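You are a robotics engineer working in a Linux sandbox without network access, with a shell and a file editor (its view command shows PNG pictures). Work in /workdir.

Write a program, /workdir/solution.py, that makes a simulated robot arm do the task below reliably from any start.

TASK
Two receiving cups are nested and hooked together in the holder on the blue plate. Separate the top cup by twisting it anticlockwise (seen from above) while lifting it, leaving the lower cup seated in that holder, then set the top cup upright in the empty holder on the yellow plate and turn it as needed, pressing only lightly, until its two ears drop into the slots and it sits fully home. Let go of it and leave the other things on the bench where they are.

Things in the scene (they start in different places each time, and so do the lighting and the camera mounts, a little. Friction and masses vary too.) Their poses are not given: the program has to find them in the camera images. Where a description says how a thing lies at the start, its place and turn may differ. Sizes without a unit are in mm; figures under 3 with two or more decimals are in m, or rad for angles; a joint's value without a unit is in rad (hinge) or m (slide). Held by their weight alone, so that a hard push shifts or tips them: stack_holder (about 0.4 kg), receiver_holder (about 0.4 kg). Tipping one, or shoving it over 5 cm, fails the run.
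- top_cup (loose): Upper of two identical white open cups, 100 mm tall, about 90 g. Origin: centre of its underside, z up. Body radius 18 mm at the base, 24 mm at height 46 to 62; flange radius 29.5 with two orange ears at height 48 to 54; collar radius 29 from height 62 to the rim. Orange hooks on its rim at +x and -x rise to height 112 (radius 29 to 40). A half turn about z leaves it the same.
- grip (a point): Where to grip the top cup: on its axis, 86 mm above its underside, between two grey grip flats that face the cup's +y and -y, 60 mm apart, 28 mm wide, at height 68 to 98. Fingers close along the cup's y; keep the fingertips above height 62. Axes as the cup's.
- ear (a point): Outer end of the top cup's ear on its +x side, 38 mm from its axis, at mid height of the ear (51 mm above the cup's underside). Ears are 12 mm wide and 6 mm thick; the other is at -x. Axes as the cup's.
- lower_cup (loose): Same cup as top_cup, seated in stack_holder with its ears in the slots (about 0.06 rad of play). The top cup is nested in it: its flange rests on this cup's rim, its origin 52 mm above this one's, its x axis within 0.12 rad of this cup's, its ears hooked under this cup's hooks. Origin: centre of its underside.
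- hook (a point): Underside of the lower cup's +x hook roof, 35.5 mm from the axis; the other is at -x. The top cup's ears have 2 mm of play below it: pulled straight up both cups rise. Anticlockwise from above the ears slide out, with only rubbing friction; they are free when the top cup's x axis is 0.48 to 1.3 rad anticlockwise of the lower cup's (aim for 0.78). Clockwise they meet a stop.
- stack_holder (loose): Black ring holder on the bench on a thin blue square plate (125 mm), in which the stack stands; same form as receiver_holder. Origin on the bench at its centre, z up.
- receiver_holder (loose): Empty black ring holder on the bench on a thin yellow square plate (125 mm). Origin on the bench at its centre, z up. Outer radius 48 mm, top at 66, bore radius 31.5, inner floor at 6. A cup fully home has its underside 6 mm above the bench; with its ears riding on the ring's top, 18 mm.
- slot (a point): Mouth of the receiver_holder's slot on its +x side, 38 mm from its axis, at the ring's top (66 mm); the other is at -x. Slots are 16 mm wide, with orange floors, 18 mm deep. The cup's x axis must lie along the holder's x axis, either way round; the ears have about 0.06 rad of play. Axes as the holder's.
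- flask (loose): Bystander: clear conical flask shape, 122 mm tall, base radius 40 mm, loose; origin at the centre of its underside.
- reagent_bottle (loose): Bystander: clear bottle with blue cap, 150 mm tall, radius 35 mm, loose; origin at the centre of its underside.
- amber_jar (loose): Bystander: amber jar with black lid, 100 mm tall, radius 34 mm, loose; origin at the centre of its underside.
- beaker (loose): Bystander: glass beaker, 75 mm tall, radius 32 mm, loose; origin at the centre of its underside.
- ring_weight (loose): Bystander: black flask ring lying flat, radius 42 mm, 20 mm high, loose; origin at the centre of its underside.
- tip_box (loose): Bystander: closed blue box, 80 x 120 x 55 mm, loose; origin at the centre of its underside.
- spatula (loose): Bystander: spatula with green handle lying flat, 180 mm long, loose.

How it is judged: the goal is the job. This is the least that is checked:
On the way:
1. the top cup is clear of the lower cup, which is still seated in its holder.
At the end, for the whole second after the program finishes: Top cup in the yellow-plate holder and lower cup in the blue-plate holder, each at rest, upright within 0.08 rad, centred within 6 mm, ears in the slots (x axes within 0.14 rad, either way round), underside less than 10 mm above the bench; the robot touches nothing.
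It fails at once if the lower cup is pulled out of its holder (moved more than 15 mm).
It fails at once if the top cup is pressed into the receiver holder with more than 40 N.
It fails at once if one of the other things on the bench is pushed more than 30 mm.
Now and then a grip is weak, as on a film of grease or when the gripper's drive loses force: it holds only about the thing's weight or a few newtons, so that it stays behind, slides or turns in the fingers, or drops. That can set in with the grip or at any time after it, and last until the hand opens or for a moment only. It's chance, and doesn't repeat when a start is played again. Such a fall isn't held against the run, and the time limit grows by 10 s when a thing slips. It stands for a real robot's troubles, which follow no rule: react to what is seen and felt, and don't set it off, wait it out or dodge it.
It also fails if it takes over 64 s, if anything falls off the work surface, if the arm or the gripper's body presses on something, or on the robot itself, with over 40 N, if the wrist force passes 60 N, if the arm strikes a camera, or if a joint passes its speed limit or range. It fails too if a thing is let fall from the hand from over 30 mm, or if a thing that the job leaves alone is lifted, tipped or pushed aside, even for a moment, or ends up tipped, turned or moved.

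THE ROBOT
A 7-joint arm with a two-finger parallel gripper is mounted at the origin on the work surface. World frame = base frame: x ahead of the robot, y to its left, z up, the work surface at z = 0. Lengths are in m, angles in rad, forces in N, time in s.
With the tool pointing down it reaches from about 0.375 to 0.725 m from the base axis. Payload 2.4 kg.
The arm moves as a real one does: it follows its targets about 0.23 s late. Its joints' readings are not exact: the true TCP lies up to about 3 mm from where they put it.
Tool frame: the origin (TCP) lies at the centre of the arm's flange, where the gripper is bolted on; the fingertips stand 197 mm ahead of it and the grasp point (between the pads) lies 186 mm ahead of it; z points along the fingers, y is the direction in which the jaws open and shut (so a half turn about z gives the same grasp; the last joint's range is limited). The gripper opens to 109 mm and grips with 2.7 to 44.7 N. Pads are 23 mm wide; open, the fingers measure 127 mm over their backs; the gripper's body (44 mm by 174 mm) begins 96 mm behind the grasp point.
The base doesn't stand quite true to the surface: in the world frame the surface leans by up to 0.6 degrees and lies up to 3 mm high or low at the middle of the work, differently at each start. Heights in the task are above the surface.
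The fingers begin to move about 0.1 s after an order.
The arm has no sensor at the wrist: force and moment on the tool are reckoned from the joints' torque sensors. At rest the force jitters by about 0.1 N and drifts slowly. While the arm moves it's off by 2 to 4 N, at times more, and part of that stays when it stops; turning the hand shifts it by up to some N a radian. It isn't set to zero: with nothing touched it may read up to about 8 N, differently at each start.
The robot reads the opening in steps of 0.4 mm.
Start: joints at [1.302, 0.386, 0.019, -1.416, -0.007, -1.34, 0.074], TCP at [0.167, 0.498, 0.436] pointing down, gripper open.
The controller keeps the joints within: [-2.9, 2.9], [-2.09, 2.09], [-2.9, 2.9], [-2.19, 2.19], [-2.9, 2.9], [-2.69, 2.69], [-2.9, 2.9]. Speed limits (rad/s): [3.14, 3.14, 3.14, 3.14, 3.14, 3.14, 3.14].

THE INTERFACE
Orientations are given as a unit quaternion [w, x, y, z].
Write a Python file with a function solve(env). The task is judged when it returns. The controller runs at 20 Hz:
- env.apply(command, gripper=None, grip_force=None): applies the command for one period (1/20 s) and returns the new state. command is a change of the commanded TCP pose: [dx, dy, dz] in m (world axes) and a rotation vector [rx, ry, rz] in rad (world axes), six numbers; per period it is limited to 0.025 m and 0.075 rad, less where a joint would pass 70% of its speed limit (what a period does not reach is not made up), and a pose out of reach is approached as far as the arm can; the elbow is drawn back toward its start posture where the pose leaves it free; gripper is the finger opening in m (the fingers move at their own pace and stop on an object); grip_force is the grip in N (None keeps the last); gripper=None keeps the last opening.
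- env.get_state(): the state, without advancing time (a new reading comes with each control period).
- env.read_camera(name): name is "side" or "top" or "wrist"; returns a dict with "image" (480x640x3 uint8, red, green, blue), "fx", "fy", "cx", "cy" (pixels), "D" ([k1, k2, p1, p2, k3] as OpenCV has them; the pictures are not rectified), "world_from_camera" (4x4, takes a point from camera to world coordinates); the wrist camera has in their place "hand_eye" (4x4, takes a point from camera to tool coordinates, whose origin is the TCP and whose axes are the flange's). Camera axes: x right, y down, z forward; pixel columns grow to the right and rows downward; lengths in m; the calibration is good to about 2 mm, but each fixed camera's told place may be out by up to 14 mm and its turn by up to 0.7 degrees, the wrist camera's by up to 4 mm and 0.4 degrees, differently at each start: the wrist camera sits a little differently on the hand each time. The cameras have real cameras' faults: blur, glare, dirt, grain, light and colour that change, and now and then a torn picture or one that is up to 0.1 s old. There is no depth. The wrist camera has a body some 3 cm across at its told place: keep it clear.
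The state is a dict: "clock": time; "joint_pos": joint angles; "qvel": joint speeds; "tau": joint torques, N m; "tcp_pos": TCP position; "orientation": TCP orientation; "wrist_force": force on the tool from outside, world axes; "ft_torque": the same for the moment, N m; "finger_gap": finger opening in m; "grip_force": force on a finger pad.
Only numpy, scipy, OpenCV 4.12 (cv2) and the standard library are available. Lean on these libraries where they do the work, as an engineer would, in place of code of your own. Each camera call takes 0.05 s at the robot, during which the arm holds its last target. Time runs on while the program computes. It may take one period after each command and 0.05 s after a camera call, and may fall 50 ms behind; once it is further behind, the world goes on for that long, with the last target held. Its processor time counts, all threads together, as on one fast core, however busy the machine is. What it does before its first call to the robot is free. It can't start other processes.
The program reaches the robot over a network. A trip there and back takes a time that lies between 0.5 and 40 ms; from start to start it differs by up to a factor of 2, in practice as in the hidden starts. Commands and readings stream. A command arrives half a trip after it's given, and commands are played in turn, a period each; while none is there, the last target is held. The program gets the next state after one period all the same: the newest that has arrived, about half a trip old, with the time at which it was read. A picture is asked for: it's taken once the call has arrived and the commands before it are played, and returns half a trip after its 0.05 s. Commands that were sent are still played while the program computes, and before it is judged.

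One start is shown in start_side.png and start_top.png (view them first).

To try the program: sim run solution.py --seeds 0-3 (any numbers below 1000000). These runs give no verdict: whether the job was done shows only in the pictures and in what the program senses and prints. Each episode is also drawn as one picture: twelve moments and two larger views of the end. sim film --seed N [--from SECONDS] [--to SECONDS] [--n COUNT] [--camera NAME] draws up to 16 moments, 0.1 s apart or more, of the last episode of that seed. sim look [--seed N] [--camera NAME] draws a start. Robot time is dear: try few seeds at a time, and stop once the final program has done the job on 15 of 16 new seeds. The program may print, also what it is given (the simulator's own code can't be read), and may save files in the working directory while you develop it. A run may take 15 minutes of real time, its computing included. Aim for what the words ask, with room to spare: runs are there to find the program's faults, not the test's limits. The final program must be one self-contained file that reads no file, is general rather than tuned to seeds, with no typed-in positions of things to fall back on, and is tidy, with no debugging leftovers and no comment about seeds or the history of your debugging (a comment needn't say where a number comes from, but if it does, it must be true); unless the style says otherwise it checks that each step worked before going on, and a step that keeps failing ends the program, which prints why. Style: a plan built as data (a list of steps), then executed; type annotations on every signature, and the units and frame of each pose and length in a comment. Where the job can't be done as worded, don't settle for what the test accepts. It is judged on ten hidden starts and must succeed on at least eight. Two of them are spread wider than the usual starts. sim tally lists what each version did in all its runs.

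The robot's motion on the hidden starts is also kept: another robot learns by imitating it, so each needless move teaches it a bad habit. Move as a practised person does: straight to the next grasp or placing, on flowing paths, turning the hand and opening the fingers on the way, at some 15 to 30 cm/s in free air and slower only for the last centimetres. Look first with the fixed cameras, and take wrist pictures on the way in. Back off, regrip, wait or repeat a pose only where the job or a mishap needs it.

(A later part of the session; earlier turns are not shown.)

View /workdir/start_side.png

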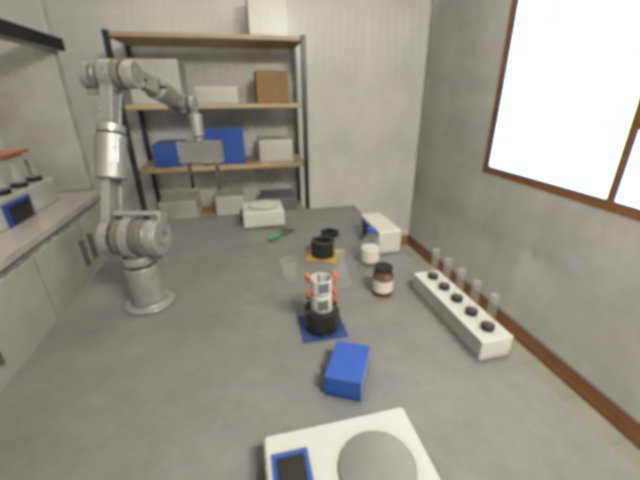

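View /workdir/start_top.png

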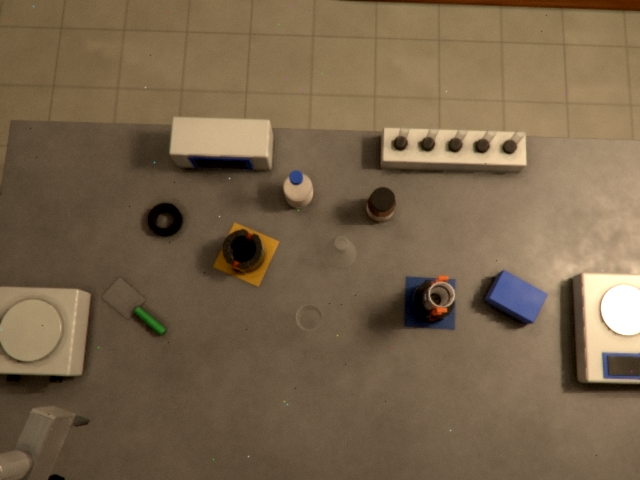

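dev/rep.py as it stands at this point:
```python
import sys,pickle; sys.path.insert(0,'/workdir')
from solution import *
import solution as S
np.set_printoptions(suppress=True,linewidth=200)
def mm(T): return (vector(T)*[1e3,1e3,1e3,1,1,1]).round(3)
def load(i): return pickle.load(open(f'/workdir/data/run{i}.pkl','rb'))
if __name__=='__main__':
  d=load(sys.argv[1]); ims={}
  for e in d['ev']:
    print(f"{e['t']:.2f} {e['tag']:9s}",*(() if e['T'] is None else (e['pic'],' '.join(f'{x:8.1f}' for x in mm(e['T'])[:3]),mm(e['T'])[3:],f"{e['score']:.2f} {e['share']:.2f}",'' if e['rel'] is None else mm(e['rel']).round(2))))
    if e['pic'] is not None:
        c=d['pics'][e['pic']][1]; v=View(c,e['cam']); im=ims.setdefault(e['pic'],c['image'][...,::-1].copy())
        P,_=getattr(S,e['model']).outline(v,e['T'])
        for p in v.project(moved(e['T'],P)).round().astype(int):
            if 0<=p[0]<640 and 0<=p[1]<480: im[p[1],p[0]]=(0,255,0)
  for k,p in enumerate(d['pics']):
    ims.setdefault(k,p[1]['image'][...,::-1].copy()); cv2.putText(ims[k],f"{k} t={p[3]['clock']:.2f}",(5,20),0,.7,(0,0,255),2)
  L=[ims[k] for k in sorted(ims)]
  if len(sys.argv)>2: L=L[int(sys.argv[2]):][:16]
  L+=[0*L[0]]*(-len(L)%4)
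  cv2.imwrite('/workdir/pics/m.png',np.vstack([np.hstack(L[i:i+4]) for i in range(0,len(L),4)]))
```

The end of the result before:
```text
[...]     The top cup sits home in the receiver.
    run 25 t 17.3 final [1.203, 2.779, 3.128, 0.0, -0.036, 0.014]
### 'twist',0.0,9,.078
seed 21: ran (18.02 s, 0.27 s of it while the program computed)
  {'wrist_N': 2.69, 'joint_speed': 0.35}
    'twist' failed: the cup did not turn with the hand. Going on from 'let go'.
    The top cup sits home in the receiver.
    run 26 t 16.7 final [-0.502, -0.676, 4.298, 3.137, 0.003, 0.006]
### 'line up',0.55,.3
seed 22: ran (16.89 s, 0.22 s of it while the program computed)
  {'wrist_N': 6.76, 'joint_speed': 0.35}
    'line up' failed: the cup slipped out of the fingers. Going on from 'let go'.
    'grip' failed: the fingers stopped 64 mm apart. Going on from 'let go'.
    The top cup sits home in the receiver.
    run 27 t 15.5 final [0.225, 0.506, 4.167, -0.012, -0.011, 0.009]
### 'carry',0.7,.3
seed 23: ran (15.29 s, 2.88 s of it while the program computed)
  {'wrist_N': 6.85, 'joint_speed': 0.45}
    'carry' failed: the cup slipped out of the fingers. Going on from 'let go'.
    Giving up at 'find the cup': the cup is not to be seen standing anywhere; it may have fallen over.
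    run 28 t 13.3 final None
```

```bash
cd /workdir; for i in 25 26 28 27; do echo == $i; python3 dev/rep.py $i 6 | grep -v -E 'top|pads' | tail -n +7; cp pics/m.png pics/r$i.png; done; ls -t pics | head -8
```

View /workdir/pics/r27.png

View /workdir/pics/r28.png

```text
== 25
5.03 holder    4    405.1   -305.7      3.0 [ 0.029 -0.007 -0.014] 0.00 0.80 
5.03 standing  4    403.0   -306.2     58.4 [ 0.088 -0.008 -0.011] 0.00 0.73 
5.18 step grip
5.58 step twist
6.60 held      5    403.9   -303.9     60.7 [ 0.633 -0.014  0.001] 0.00 0.78 [  1.52   0.68 -85.18  -0.01  -0.01   0.  ]
6.60 step lift
7.17 held      6    384.5   -319.8     48.5 [0.79  0.182 0.011] 0.00 0.57 [ -23.41    2.14 -111.47   -0.02    0.18    0.01]
7.17 step let go
7.58 held      7    384.8   -323.0     93.1 [0.798 0.289 0.006] 0.00 0.33 [ -25.66    1.46 -129.23   -0.01    0.29    0.01]
9.53 step find the cup
9.69 holder    8    405.3   -306.3      2.6 [ 0.027 -0.003 -0.007] 0.00 0.76 
9.69 on        8    405.0   -303.1     58.2 [ 0.77  -0.032 -0.005] 0.00 0.69 [-0.01  2.79 55.61  0.74 -0.03  0.  ]
9.69 step reach
9.69 step sink
9.85 holder    9    405.3   -306.3      2.5 [ 0.025 -0.002 -0.007] 0.00 0.76 
9.85 standing  9    404.9   -303.2     58.0 [ 0.771 -0.032 -0.004] 0.00 0.66 
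10.52 holder    10    405.2   -306.4      0.3 [ 0.025 -0.002 -0.003] 0.00 0.81 
10.52 standing  10    404.8   -303.0     57.0 [ 0.771 -0.03  -0.002] 0.00 0.65 
10.67 step grip
11.17 step twist
11.47 held      11    402.9   -304.2     58.4 [ 0.771 -0.003 -0.003] 0.00 0.80 [  0.3    0.31 -85.14  -0.    -0.    -0.  ]
11.47 step lift
12.04 held      12    402.4   -302.9     73.0 [ 0.769 -0.004  0.001] 0.00 0.84 [  0.34   0.3  -85.02  -0.    -0.     0.  ]
12.04 step carry
14.14 step line up
14.31 held      13    516.1     93.1    163.1 [ 0.689 -0.008  0.001] 0.00 0.75 [  0.99   0.51 -86.41  -0.01  -0.     0.  ]
14.36 holder    13    519.8     95.2      1.5 [ 0.68   0.001 -0.003] 0.00 0.88 
15.12 held      14    521.9     93.3     58.4 [ 0.675 -0.01  -0.001] 0.00 0.79 [  1.28   0.57 -86.24  -0.01  -0.01   0.  ]
15.18 holder    14    519.9     94.9      1.0 [ 0.679  0.003 -0.002] 0.00 0.84 
15.28 step seat
16.24 held      15    519.1     96.5      7.8 [ 0.681 -0.01   0.009] 0.00 0.76 [  1.21   1.39 -87.03  -0.01  -0.01   0.01]
16.29 holder    15    520.2     94.7      0.4 [ 0.679  0.003 -0.002] 0.00 0.82 
16.29 seated    None      0.3      2.1      7.3 [ 0.002 -0.013  0.012] 0.00 0.00 
16.29 step release
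17.26 holder    16    520.0     94.9      0.2 [ 0.679  0.001 -0.002] 0.00 1.00 
17.26 on        16    519.2     97.8      3.3 [ 0.68  -0.035  0.012] 0.00 0.83 [ 1.2   2.78  3.13  0.   -0.04  0.01]
17.26 final     None      1.2      2.8      3.1 [ 0.    -0.036  0.014] 0.00 0.00 
== 26
4.13 holder    4    607.4    109.9      0.6 [ 2.65  -0.001  0.002] 0.00 0.76 
4.13 standing  4    608.3    110.8     59.8 [-0.485  0.001 -0.002] 0.00 0.70 
4.28 step grip
4.68 step twist
5.75 held      5    597.1    102.9     57.8 [ 0.135  0.204 -0.001] 0.00 0.14 [-12.09  -5.58 -88.67   0.01   0.2    0.  ]
5.91 held      6    597.1    102.0     67.0 [ 0.191  0.192 -0.012] 0.00 0.13 [-12.94  -5.03 -79.61  -0.04   0.19  -0.01]
6.08 held      7    607.2    110.9     56.1 [ 0.259 -0.002 -0.006] 0.00 0.10 [ -1.1    1.34 -90.69  -0.01  -0.    -0.  ]
6.24 held      8    597.7    102.9     73.0 [ 0.262  0.204 -0.008] 0.00 0.10 [-12.64  -3.86 -73.99  -0.02   0.2   -0.  ]
6.41 held      9    607.9    108.9     59.8 [ 0.291  0.005 -0.009] 0.00 0.13 [ -1.07  -0.9  -87.25   0.01   0.    -0.01]
6.41 step let go
6.83 held      10    608.6    109.3     58.4 [ 0.297 -0.016 -0.008] 0.00 0.11 [  0.09  -0.19 -88.74   0.01  -0.02  -0.  ]
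7.83 step find the cup
7.99 holder    11    607.8    110.0      0.8 [2.647 0.002 0.006] 0.00 0.81 
7.99 on        11    607.3    108.7     59.3 [-0.484  0.001 -0.017] 0.00 0.67 [-0.26  1.73 58.46 -3.13  0.   -0.01]
7.99 step reach
7.99 step sink
8.16 holder    12    607.8    110.0      0.7 [2.648 0.002 0.008] 0.00 0.81 
8.16 standing  12    607.2    108.6     59.3 [-0.484  0.001 -0.019] 0.00 0.66 
9.68 holder    13    607.4    110.1      1.0 [2.65  0.003 0.01 ] 0.00 0.80 
9.68 standing  13    607.5    109.0     59.3 [-0.484 -0.    -0.018] 0.00 0.62 
9.82 step grip
10.32 step twist
11.38 held      14    607.5    109.3     61.7 [ 0.113  0.004 -0.005] 0.00 0.71 [ -0.44   0.03 -84.6   -0.     0.    -0.  ]
11.38 step lift
11.95 held      15    604.8    108.6     74.2 [ 0.282  0.017 -0.   ] 0.00 0.76 [ -1.92   0.41 -85.49  -0.     0.01   0.  ]
11.95 step carry
13.25 step line up
13.42 held      16    500.7    -53.1    165.2 [-0.522  0.001  0.001] 0.00 0.79 [ -0.43   0.5  -84.9   -0.     0.     0.  ]
13.47 holder    16    494.5    -60.5      1.3 [-0.563 -0.001  0.004] 0.00 0.86 
14.23 held      17    494.5    -61.0     60.5 [-0.567  0.003  0.001] 0.00 0.80 [ -0.61   0.48 -84.56   0.     0.     0.  ]
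14.28 holder    17    497.0    -57.4      3.0 [-0.542 -0.001  0.001] 0.00 0.79 
14.68 step seat
15.65 held      18    496.2    -57.0      9.8 [-0.547  0.005  0.001] 0.00 0.79 [ -0.69   0.53 -84.98   0.     0.     0.  ]
15.70 holder    18    497.0    -57.4      3.0 [-0.543  0.002 -0.   ] 0.00 0.78 
15.70 seated    None     -0.9     -0.1      6.8 [-0.004  0.003  0.002] 0.00 0.00 
15.70 step release
16.67 holder    19    497.0    -57.3      3.2 [-0.543  0.001 -0.001] 0.00 0.91 
16.67 on        19    496.3    -57.7      7.5 [2.594 0.002 0.007] 0.00 0.77 [-0.5  -0.68  4.3   3.14  0.    0.01]
16.67 final     None     -0.5     -0.7      4.3 [3.137 0.003 0.006] 0.00 0.00 
== 28
4.22 holder    4    664.9    170.0      2.1 [ 2.674 -0.003 -0.002] 0.00 0.86 
4.22 standing  4    664.1    170.8     61.3 [-0.438  0.004  0.003] 0.00 0.58 
4.38 step grip
4.78 step twist
5.83 held      5    665.9    169.6     60.3 [ 0.164 -0.008 -0.001] 0.00 0.75 [  1.54   0.64 -86.99  -0.    -0.01   0.  ]
5.83 step lift
6.39 held      6    664.5    171.3     72.6 [ 0.315 -0.002  0.005] 0.00 0.74 [  1.18   0.71 -87.11   0.    -0.     0.01]
6.39 step carry
7.64 step let go
8.09 step find the cup
9.20 on        10    727.9    136.5      5.6 [ 0.113 -0.04   0.009] 0.00 0.20 [184.55 151.45   3.49   0.11  -0.04   0.01]
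10.66 holder    11    452.9   -160.0     13.0 [-0.443 -0.009  0.003] 0.00 0.71 
10.66 on        11    451.7   -151.0     15.2 [ 1.289  0.028 -0.009] 0.00 0.21 [-4.94  7.66  2.19  1.73  0.03  0.  ]
10.82 on        12    540.0   -164.4      5.4 [ 0.23  -0.012 -0.015] 0.00 0.18 [ 75.36 -28.    -2.14   0.23  -0.01  -0.02]
13.10 holder    13    664.6    170.1      1.4 [ 2.679 -0.001 -0.001] 0.00 0.90 
13.10 on        13    675.6    163.9     44.8 [ 2.735 -0.005 -0.021] 0.00 0.65 [-12.56   0.58  43.41   0.06  -0.    -0.02]
13.27 on        14    606.4    190.5     15.1 [0.615 0.024 0.003] 0.00 0.31 [-55.18  23.54   7.93   0.62   0.02   0.  ]
== 27
4.83 holder    4    626.4   -160.0     -1.8 [ 0.188 -0.001  0.008] 0.00 0.77 
4.83 standing  4    625.6   -159.0     56.6 [0.206 0.001 0.006] 0.00 0.64 
4.97 step grip
5.38 step twist
6.44 held      5    625.8   -158.4     59.1 [ 0.816 -0.006  0.002] 0.00 0.77 [  0.52   0.86 -83.82  -0.    -0.     0.  ]
6.44 step lift
7.01 held      6    623.8   -160.1     72.8 [0.97  0.008 0.003] 0.00 0.86 [ -1.33   0.49 -84.85   0.01   0.01   0.  ]
7.01 step carry
8.71 step line up
8.87 held      7    624.6    151.0    164.6 [ 0.479 -0.01   0.002] 0.00 0.85 [  0.44   0.29 -83.74   0.01  -0.     0.  ]
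8.92 holder    7    623.4    154.0      0.2 [ 0.474 -0.003  0.002] 0.00 0.90 
9.68 held      8    645.4    162.7     51.4 [ 0.467 -0.213 -0.001] 0.00 0.17 [ 24.    -0.79 -89.07   0.01  -0.21   0.  ]
9.89 step let go
10.34 step find the cup
10.51 holder    10    632.6    135.6     -0.8 [ 0.456 -0.001 -0.001] 0.00 0.88 
10.51 on        10    630.7    139.4      7.1 [ 0.448 -0.008  0.154] 0.00 0.57 [-0.08  4.32  7.82 -0.01 -0.01  0.16]
10.51 final     None     -0.1      4.3      7.8 [-0.008 -0.007  0.155] 0.00 0.00 
10.51 step reach
11.81 step sink
11.97 standing  11    630.8    138.9      6.9 [ 0.455 -0.01   0.157] 0.00 0.63 
12.64 standing  12    630.5    139.1      6.6 [ 0.453 -0.012  0.16 ] 0.00 0.69 
12.79 step grip
13.24 step let go
13.41 held      13    636.8    123.7      4.7 [ 0.446 -0.009  0.011] 0.00 0.41 [ -0.42  -3.3  -86.32  -0.    -0.01   0.02]
14.41 step find the cup
14.57 holder    14    636.5    127.8     -1.1 [ 0.451 -0.001  0.003] 0.00 0.93 
14.57 on        14    635.6    127.0      4.1 [ 0.444 -0.     0.002] 0.00 0.75 [-1.16 -0.24  5.21 -0.01  0.   -0.  ]
14.57 final     None     -1.2     -0.2      5.2 [-0.008  0.001 -0.001] 0.00 0.00 
14.57 step release
15.53 holder    15    636.7    128.1     -0.4 [ 0.453 -0.001  0.002] 0.00 0.96 
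15.53 on        15    636.7    128.7      3.8 [ 0.44  -0.013  0.011] 0.00 0.77 [ 0.22  0.51  4.17 -0.01 -0.01  0.01]
15.53 final     None      0.2      0.5      4.2 [-0.012 -0.011  0.009] 0.00 0.00 
r27.png
m.png
r28.png
r26.png
r25.png
film_42_23.png
film_41_22.png
film_40_21.png
```

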